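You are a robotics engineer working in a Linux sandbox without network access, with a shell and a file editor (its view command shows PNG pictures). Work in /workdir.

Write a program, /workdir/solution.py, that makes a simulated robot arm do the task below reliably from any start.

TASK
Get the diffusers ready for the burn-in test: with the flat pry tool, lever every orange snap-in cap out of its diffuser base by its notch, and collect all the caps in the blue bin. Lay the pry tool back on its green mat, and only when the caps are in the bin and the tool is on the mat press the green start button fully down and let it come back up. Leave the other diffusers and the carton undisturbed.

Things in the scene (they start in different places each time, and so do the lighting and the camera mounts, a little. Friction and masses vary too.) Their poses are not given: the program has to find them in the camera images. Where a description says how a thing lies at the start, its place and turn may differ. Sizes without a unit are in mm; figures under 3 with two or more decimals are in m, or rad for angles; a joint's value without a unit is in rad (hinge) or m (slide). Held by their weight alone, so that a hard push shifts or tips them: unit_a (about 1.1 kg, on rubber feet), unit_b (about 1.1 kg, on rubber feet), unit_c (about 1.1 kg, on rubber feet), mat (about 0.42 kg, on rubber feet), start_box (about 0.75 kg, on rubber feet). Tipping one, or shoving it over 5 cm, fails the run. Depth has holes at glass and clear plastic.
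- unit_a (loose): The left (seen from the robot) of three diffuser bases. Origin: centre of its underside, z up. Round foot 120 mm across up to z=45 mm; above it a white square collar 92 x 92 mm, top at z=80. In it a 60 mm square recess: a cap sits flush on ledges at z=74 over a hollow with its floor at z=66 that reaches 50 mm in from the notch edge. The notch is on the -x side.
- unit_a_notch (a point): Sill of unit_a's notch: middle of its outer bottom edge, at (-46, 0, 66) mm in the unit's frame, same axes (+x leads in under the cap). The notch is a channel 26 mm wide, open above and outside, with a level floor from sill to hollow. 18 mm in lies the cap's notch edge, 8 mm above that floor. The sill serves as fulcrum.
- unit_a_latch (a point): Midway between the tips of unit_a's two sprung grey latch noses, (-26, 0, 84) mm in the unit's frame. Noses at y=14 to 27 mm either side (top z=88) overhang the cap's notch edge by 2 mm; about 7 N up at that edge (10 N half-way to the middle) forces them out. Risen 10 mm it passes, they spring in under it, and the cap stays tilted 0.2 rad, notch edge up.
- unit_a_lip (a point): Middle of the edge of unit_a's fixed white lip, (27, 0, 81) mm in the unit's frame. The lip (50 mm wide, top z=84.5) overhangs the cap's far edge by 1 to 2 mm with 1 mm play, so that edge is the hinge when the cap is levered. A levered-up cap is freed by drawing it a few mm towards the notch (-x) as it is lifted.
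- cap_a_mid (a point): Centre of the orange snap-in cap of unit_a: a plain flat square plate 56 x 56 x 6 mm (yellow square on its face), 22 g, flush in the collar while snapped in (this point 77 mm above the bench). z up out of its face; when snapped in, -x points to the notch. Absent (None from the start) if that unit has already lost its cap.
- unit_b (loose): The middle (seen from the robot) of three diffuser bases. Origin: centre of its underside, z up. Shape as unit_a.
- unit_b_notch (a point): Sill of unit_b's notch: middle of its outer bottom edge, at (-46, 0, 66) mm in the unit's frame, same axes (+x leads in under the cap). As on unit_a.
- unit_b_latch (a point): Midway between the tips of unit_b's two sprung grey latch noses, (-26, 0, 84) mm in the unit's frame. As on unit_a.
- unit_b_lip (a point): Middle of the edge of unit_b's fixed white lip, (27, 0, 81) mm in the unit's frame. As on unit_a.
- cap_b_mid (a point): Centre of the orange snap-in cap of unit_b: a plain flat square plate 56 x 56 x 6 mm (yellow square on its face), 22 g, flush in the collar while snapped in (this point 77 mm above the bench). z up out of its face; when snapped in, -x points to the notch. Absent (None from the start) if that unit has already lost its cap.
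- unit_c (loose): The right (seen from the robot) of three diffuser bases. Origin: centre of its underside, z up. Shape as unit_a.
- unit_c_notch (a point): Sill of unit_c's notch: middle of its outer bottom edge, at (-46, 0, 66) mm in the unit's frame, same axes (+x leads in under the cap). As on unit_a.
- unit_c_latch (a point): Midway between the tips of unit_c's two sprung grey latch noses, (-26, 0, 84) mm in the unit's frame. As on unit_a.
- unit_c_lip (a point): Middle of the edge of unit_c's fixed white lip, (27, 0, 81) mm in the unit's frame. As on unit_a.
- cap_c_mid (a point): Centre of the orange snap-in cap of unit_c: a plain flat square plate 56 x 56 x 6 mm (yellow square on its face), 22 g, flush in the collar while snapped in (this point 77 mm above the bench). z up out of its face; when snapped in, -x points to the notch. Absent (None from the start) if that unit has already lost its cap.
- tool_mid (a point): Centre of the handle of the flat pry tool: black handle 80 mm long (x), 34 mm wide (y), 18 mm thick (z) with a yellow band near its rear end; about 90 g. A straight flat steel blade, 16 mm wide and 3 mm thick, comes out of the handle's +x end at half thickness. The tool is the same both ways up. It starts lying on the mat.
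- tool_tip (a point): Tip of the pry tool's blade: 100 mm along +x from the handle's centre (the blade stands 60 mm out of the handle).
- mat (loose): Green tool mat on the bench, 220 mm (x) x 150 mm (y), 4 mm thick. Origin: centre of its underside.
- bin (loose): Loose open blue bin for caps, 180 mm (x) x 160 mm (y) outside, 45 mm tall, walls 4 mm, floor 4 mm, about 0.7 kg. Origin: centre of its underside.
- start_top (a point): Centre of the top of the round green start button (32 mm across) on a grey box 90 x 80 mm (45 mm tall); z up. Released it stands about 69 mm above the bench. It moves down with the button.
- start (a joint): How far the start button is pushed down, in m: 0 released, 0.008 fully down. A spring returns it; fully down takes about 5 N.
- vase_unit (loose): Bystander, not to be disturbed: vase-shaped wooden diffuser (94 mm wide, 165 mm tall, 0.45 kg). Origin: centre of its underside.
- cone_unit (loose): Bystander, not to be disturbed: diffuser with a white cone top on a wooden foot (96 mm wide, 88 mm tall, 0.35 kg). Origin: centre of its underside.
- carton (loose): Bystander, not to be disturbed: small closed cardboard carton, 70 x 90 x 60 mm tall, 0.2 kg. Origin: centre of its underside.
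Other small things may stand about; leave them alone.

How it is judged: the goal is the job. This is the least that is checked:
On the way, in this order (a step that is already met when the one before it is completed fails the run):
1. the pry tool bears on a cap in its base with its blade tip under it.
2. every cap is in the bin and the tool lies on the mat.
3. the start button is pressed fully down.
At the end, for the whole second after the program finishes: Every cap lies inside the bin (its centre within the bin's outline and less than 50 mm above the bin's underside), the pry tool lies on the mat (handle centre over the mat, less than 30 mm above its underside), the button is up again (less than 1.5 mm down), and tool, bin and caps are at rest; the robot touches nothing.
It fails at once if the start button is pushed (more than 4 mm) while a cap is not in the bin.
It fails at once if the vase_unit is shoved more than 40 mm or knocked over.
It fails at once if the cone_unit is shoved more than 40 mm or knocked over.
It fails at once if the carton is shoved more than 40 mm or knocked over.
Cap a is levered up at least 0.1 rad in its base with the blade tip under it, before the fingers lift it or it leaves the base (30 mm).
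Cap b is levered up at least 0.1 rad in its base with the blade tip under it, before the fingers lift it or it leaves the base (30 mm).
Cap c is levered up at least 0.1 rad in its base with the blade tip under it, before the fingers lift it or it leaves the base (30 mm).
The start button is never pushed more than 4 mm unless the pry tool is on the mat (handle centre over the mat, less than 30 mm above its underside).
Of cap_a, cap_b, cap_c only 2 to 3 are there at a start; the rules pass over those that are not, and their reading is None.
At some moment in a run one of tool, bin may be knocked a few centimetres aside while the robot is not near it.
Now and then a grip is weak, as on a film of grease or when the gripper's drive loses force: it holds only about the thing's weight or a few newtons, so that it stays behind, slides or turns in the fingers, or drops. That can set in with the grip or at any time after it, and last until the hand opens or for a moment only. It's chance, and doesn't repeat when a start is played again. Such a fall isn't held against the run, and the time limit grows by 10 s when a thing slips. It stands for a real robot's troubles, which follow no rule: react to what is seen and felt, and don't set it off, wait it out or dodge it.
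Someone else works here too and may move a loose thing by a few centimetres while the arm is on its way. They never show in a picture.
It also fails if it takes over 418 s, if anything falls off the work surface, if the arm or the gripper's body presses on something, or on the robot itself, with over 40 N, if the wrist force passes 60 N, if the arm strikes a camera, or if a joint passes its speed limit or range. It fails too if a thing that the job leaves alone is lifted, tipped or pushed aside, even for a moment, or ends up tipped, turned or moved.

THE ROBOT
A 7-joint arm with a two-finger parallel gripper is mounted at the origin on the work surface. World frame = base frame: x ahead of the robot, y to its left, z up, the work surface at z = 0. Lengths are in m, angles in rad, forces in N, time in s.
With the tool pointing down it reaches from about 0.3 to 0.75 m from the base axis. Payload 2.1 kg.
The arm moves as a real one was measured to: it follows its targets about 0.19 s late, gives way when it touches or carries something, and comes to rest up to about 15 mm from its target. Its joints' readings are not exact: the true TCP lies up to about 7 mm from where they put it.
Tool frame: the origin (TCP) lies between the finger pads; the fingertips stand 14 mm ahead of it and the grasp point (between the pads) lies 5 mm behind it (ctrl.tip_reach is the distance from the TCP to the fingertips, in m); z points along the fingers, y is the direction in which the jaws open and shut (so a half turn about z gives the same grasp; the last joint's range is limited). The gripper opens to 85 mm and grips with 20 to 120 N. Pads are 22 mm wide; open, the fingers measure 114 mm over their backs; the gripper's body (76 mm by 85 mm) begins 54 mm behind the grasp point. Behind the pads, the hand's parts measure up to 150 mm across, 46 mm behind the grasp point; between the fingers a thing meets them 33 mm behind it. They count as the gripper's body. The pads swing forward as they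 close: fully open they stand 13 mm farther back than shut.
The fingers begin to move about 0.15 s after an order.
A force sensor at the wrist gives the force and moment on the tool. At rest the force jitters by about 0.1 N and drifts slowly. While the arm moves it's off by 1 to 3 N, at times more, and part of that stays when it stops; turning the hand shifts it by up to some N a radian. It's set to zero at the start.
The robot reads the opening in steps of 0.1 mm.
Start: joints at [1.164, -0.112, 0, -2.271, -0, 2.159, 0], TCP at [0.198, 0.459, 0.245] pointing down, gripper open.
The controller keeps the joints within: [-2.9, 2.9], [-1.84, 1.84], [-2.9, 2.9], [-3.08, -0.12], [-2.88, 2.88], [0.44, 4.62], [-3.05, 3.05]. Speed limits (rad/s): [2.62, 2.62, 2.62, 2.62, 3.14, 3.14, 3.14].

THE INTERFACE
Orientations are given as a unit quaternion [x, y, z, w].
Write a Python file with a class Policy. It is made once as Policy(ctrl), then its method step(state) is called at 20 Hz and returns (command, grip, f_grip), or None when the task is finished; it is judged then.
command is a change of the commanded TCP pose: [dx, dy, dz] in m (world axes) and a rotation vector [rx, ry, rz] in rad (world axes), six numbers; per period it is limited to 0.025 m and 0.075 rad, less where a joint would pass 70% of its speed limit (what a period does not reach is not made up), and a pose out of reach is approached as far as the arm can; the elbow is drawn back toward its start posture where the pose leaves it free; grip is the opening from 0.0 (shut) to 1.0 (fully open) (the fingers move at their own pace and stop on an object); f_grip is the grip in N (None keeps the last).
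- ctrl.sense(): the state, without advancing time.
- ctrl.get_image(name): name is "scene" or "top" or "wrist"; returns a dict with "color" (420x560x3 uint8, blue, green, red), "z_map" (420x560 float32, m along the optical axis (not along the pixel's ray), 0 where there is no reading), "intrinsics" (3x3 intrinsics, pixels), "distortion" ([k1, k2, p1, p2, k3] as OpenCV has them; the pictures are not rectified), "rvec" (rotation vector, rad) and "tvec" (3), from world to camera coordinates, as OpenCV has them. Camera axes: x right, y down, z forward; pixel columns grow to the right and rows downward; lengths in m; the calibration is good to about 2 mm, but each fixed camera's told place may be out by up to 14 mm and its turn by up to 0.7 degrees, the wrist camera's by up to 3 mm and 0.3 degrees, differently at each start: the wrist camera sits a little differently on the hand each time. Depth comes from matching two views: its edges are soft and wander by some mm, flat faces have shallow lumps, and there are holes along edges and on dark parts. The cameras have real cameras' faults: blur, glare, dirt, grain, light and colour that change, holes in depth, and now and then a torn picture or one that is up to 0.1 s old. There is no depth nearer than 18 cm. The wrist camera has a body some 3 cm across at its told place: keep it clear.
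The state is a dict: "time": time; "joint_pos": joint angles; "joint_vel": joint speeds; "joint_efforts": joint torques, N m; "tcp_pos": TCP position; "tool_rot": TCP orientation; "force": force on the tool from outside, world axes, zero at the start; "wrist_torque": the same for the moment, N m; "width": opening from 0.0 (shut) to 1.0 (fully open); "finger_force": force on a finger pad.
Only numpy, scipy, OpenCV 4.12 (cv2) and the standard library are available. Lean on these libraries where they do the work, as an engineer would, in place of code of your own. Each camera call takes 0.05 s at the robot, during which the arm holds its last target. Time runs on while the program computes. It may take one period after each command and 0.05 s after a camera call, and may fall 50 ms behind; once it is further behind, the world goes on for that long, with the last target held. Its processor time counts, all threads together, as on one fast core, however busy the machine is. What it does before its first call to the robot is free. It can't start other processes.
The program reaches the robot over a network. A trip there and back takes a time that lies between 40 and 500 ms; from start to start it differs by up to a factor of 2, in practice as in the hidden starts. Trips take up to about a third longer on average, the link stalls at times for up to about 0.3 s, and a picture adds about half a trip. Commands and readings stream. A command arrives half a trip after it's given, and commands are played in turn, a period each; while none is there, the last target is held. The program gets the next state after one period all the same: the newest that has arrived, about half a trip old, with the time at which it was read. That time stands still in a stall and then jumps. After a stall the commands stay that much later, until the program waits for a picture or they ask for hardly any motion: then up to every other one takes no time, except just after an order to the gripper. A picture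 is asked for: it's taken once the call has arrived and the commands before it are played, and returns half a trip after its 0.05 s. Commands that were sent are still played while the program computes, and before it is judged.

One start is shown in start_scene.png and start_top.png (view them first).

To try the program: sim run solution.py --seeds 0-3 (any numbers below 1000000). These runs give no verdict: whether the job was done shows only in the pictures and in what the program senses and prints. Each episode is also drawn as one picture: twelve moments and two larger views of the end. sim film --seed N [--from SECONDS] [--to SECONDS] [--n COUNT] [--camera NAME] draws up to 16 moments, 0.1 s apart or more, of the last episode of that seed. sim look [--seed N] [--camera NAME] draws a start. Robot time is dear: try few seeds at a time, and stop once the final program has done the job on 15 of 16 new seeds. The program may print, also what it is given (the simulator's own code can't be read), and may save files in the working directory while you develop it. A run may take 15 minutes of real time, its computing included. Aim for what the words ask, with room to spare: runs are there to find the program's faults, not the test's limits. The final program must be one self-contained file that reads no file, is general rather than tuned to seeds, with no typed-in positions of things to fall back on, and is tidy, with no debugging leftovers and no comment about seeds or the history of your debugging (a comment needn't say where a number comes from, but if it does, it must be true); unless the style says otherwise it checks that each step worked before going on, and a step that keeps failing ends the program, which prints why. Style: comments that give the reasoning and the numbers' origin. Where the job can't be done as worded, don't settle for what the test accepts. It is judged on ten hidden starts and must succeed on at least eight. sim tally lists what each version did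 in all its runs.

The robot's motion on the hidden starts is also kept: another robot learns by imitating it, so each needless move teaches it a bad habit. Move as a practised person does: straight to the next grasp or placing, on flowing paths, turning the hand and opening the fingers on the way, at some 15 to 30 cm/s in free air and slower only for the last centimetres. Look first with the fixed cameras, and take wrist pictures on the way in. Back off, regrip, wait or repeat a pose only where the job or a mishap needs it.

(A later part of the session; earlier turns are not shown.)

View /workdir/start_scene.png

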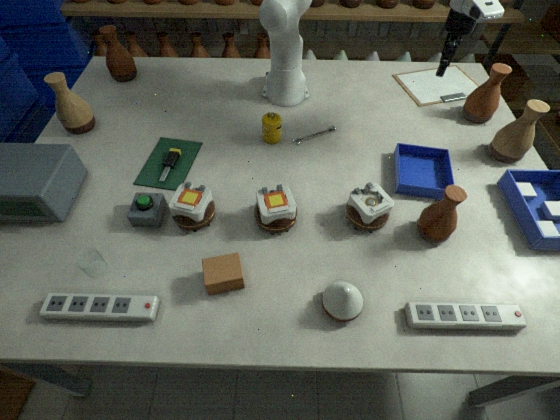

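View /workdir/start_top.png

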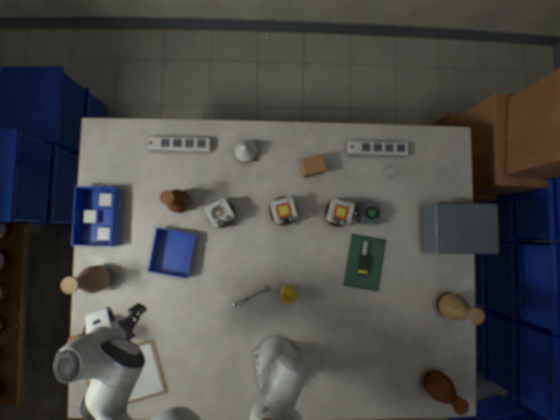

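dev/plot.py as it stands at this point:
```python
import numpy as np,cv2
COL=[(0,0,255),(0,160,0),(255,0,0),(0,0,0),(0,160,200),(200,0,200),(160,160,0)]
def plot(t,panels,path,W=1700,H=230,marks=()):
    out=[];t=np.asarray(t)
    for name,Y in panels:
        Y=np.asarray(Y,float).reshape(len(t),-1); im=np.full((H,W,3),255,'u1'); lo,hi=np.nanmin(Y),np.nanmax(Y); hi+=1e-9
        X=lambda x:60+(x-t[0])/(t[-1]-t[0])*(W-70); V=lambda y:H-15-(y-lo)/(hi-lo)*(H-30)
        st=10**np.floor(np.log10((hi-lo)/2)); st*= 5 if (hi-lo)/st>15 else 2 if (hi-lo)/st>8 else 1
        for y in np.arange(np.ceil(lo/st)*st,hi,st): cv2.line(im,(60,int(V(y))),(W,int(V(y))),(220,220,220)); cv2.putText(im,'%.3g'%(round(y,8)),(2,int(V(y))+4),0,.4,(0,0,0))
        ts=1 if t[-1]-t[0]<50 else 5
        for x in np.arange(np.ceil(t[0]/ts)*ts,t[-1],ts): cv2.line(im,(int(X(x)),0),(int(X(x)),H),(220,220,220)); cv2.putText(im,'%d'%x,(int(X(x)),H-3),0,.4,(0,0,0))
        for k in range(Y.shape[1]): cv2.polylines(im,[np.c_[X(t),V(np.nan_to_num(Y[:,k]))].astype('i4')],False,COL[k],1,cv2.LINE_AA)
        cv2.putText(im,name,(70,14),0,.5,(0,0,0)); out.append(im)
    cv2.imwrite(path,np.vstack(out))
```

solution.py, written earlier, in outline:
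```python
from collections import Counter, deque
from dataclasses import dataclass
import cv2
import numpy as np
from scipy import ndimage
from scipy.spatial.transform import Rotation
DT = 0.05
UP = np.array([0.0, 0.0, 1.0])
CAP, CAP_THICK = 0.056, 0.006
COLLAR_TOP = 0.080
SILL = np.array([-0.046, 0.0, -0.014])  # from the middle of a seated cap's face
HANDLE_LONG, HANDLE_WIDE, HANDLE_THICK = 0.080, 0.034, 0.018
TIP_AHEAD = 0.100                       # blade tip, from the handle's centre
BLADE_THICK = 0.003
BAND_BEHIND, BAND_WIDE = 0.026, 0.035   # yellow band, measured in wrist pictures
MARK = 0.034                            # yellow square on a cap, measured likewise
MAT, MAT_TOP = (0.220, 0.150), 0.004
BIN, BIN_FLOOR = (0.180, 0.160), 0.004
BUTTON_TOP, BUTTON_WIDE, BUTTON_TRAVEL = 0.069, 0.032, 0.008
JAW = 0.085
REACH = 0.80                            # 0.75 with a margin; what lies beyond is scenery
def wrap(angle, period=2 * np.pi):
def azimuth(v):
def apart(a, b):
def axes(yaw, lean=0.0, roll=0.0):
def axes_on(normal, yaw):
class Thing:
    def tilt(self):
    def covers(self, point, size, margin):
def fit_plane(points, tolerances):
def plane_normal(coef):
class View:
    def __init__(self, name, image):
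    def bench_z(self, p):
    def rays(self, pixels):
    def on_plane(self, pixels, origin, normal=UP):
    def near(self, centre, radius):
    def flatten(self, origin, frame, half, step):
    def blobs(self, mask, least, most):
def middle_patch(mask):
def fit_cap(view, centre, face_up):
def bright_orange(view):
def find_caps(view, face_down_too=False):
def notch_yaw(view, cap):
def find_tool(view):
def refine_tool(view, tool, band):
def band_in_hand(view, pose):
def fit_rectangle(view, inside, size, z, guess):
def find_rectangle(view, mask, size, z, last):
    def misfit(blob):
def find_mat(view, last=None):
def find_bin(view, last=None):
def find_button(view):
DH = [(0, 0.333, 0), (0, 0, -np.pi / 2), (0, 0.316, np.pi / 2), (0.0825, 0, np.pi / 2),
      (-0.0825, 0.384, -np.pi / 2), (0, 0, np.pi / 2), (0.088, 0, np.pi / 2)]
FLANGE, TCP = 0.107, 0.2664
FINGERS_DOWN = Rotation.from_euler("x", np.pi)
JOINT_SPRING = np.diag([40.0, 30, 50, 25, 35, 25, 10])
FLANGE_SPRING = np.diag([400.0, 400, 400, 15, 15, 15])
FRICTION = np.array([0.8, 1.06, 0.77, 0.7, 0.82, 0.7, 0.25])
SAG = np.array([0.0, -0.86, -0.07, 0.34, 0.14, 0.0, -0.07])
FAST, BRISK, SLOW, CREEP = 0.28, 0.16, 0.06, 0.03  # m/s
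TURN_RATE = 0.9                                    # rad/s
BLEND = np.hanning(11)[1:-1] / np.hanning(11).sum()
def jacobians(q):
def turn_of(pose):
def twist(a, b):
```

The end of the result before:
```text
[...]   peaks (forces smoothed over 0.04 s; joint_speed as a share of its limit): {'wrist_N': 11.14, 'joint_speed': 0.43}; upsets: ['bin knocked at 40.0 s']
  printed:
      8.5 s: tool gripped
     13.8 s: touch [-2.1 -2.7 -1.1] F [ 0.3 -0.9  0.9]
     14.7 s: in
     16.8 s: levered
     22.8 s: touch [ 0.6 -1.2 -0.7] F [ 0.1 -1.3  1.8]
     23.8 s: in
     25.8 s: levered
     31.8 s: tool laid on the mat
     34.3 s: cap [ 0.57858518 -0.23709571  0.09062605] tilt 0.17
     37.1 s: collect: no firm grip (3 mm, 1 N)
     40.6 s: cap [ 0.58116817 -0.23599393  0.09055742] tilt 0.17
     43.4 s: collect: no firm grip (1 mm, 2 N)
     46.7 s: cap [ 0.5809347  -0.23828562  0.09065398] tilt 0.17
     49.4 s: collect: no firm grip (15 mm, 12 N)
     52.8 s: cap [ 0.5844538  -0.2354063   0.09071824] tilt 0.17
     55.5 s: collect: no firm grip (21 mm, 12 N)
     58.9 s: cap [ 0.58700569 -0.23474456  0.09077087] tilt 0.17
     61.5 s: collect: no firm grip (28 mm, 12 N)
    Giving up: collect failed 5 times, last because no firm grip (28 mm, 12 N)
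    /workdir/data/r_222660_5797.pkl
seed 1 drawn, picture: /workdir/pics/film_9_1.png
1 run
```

```bash
cd /workdir; cat > dev/show.py <<'E'
import sys,pickle,glob,os; sys.path.insert(0,'/workdir');sys.path.insert(0,'/workdir/dev')
from solution import *
from plot import plot
np.set_printoptions(precision=4,suppress=True,linewidth=170)
def load(f):
    f=sorted(glob.glob('/workdir/data/r_*'),key=os.path.getmtime)[-1] if f=='-' else glob.glob('/workdir/data/r_*%s*'%f)[0]
    return pickle.load(open(f,'rb'))
if __name__=='__main__':
    log,pics,said=load(sys.argv[1]); t0,t1=map(float,sys.argv[2:4])
    t=np.array([l[0]['time'] for l in log]); m=(t>=t0)&(t<=t1); idx=np.flatnonzero(m)
    W=np.array([l[1] for l in log]);P=np.array([l[2] for l in log])
    err=[]
    for i in idx:
        due=W[max(0,i-22):max(1,i-4)]; due=np.vstack([due[:-1]*(1-a)+due[1:]*a for a in (0,.25,.5,.75,1)]) if len(due)>1 else due
        n=due[np.linalg.norm((due-P[i])*[1,1,1,.2,.2,.2],axis=1).argmin()]; e=P[i]-n; err.append(np.r_[e[:3]@axes(n[3])*1000,np.degrees(e[3:])])
    err=np.array(err)
    F=np.array([log[i][0]['force']@axes(P[i,3]) for i in idx]);M=np.array([log[i][0]['wrist_torque']@axes(P[i,3]) for i in idx])
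    sp=np.r_[0,np.linalg.norm(np.diff(P[:,:3],axis=0),axis=1)/np.maximum(np.diff(t),.02)]
    plot(t[m],[('z, lean/5, speed',np.c_[P[m,2],P[m,4]/5,sp[m]]),('err mm (hand xyz)',np.clip(err[:,:3],-8,8)),('err deg yaw lean roll',np.clip(err[:,3:],-2,2)),('trim mm',[log[i][3][:3]*1000 for i in idx]),('F',F),('M',M),('width, ff',[[log[i][0]['width']*85,log[i][0]['finger_force']] for i in idx])],'/workdir/pics/b.png',H=200)
    ims=[cv2.putText(p[1]['color'].copy(),'%d %.1f'%(k,p[2]['time']),(5,20),0,.7,(0,0,255),2) for k,p in enumerate(pics) if t0<=p[2]['time']<=t1][:12]
    while len(ims)%3 or not ims: ims.append(np.zeros((420,560,3),'u1'))
    cv2.imwrite('/workdir/pics/a.png',np.vstack([np.hstack(ims[i:i+3]) for i in range(0,len(ims),3)]))
E
python3 dev/show.py - 0 42
```

View /workdir/pics/a.png

View /workdir/pics/b.png

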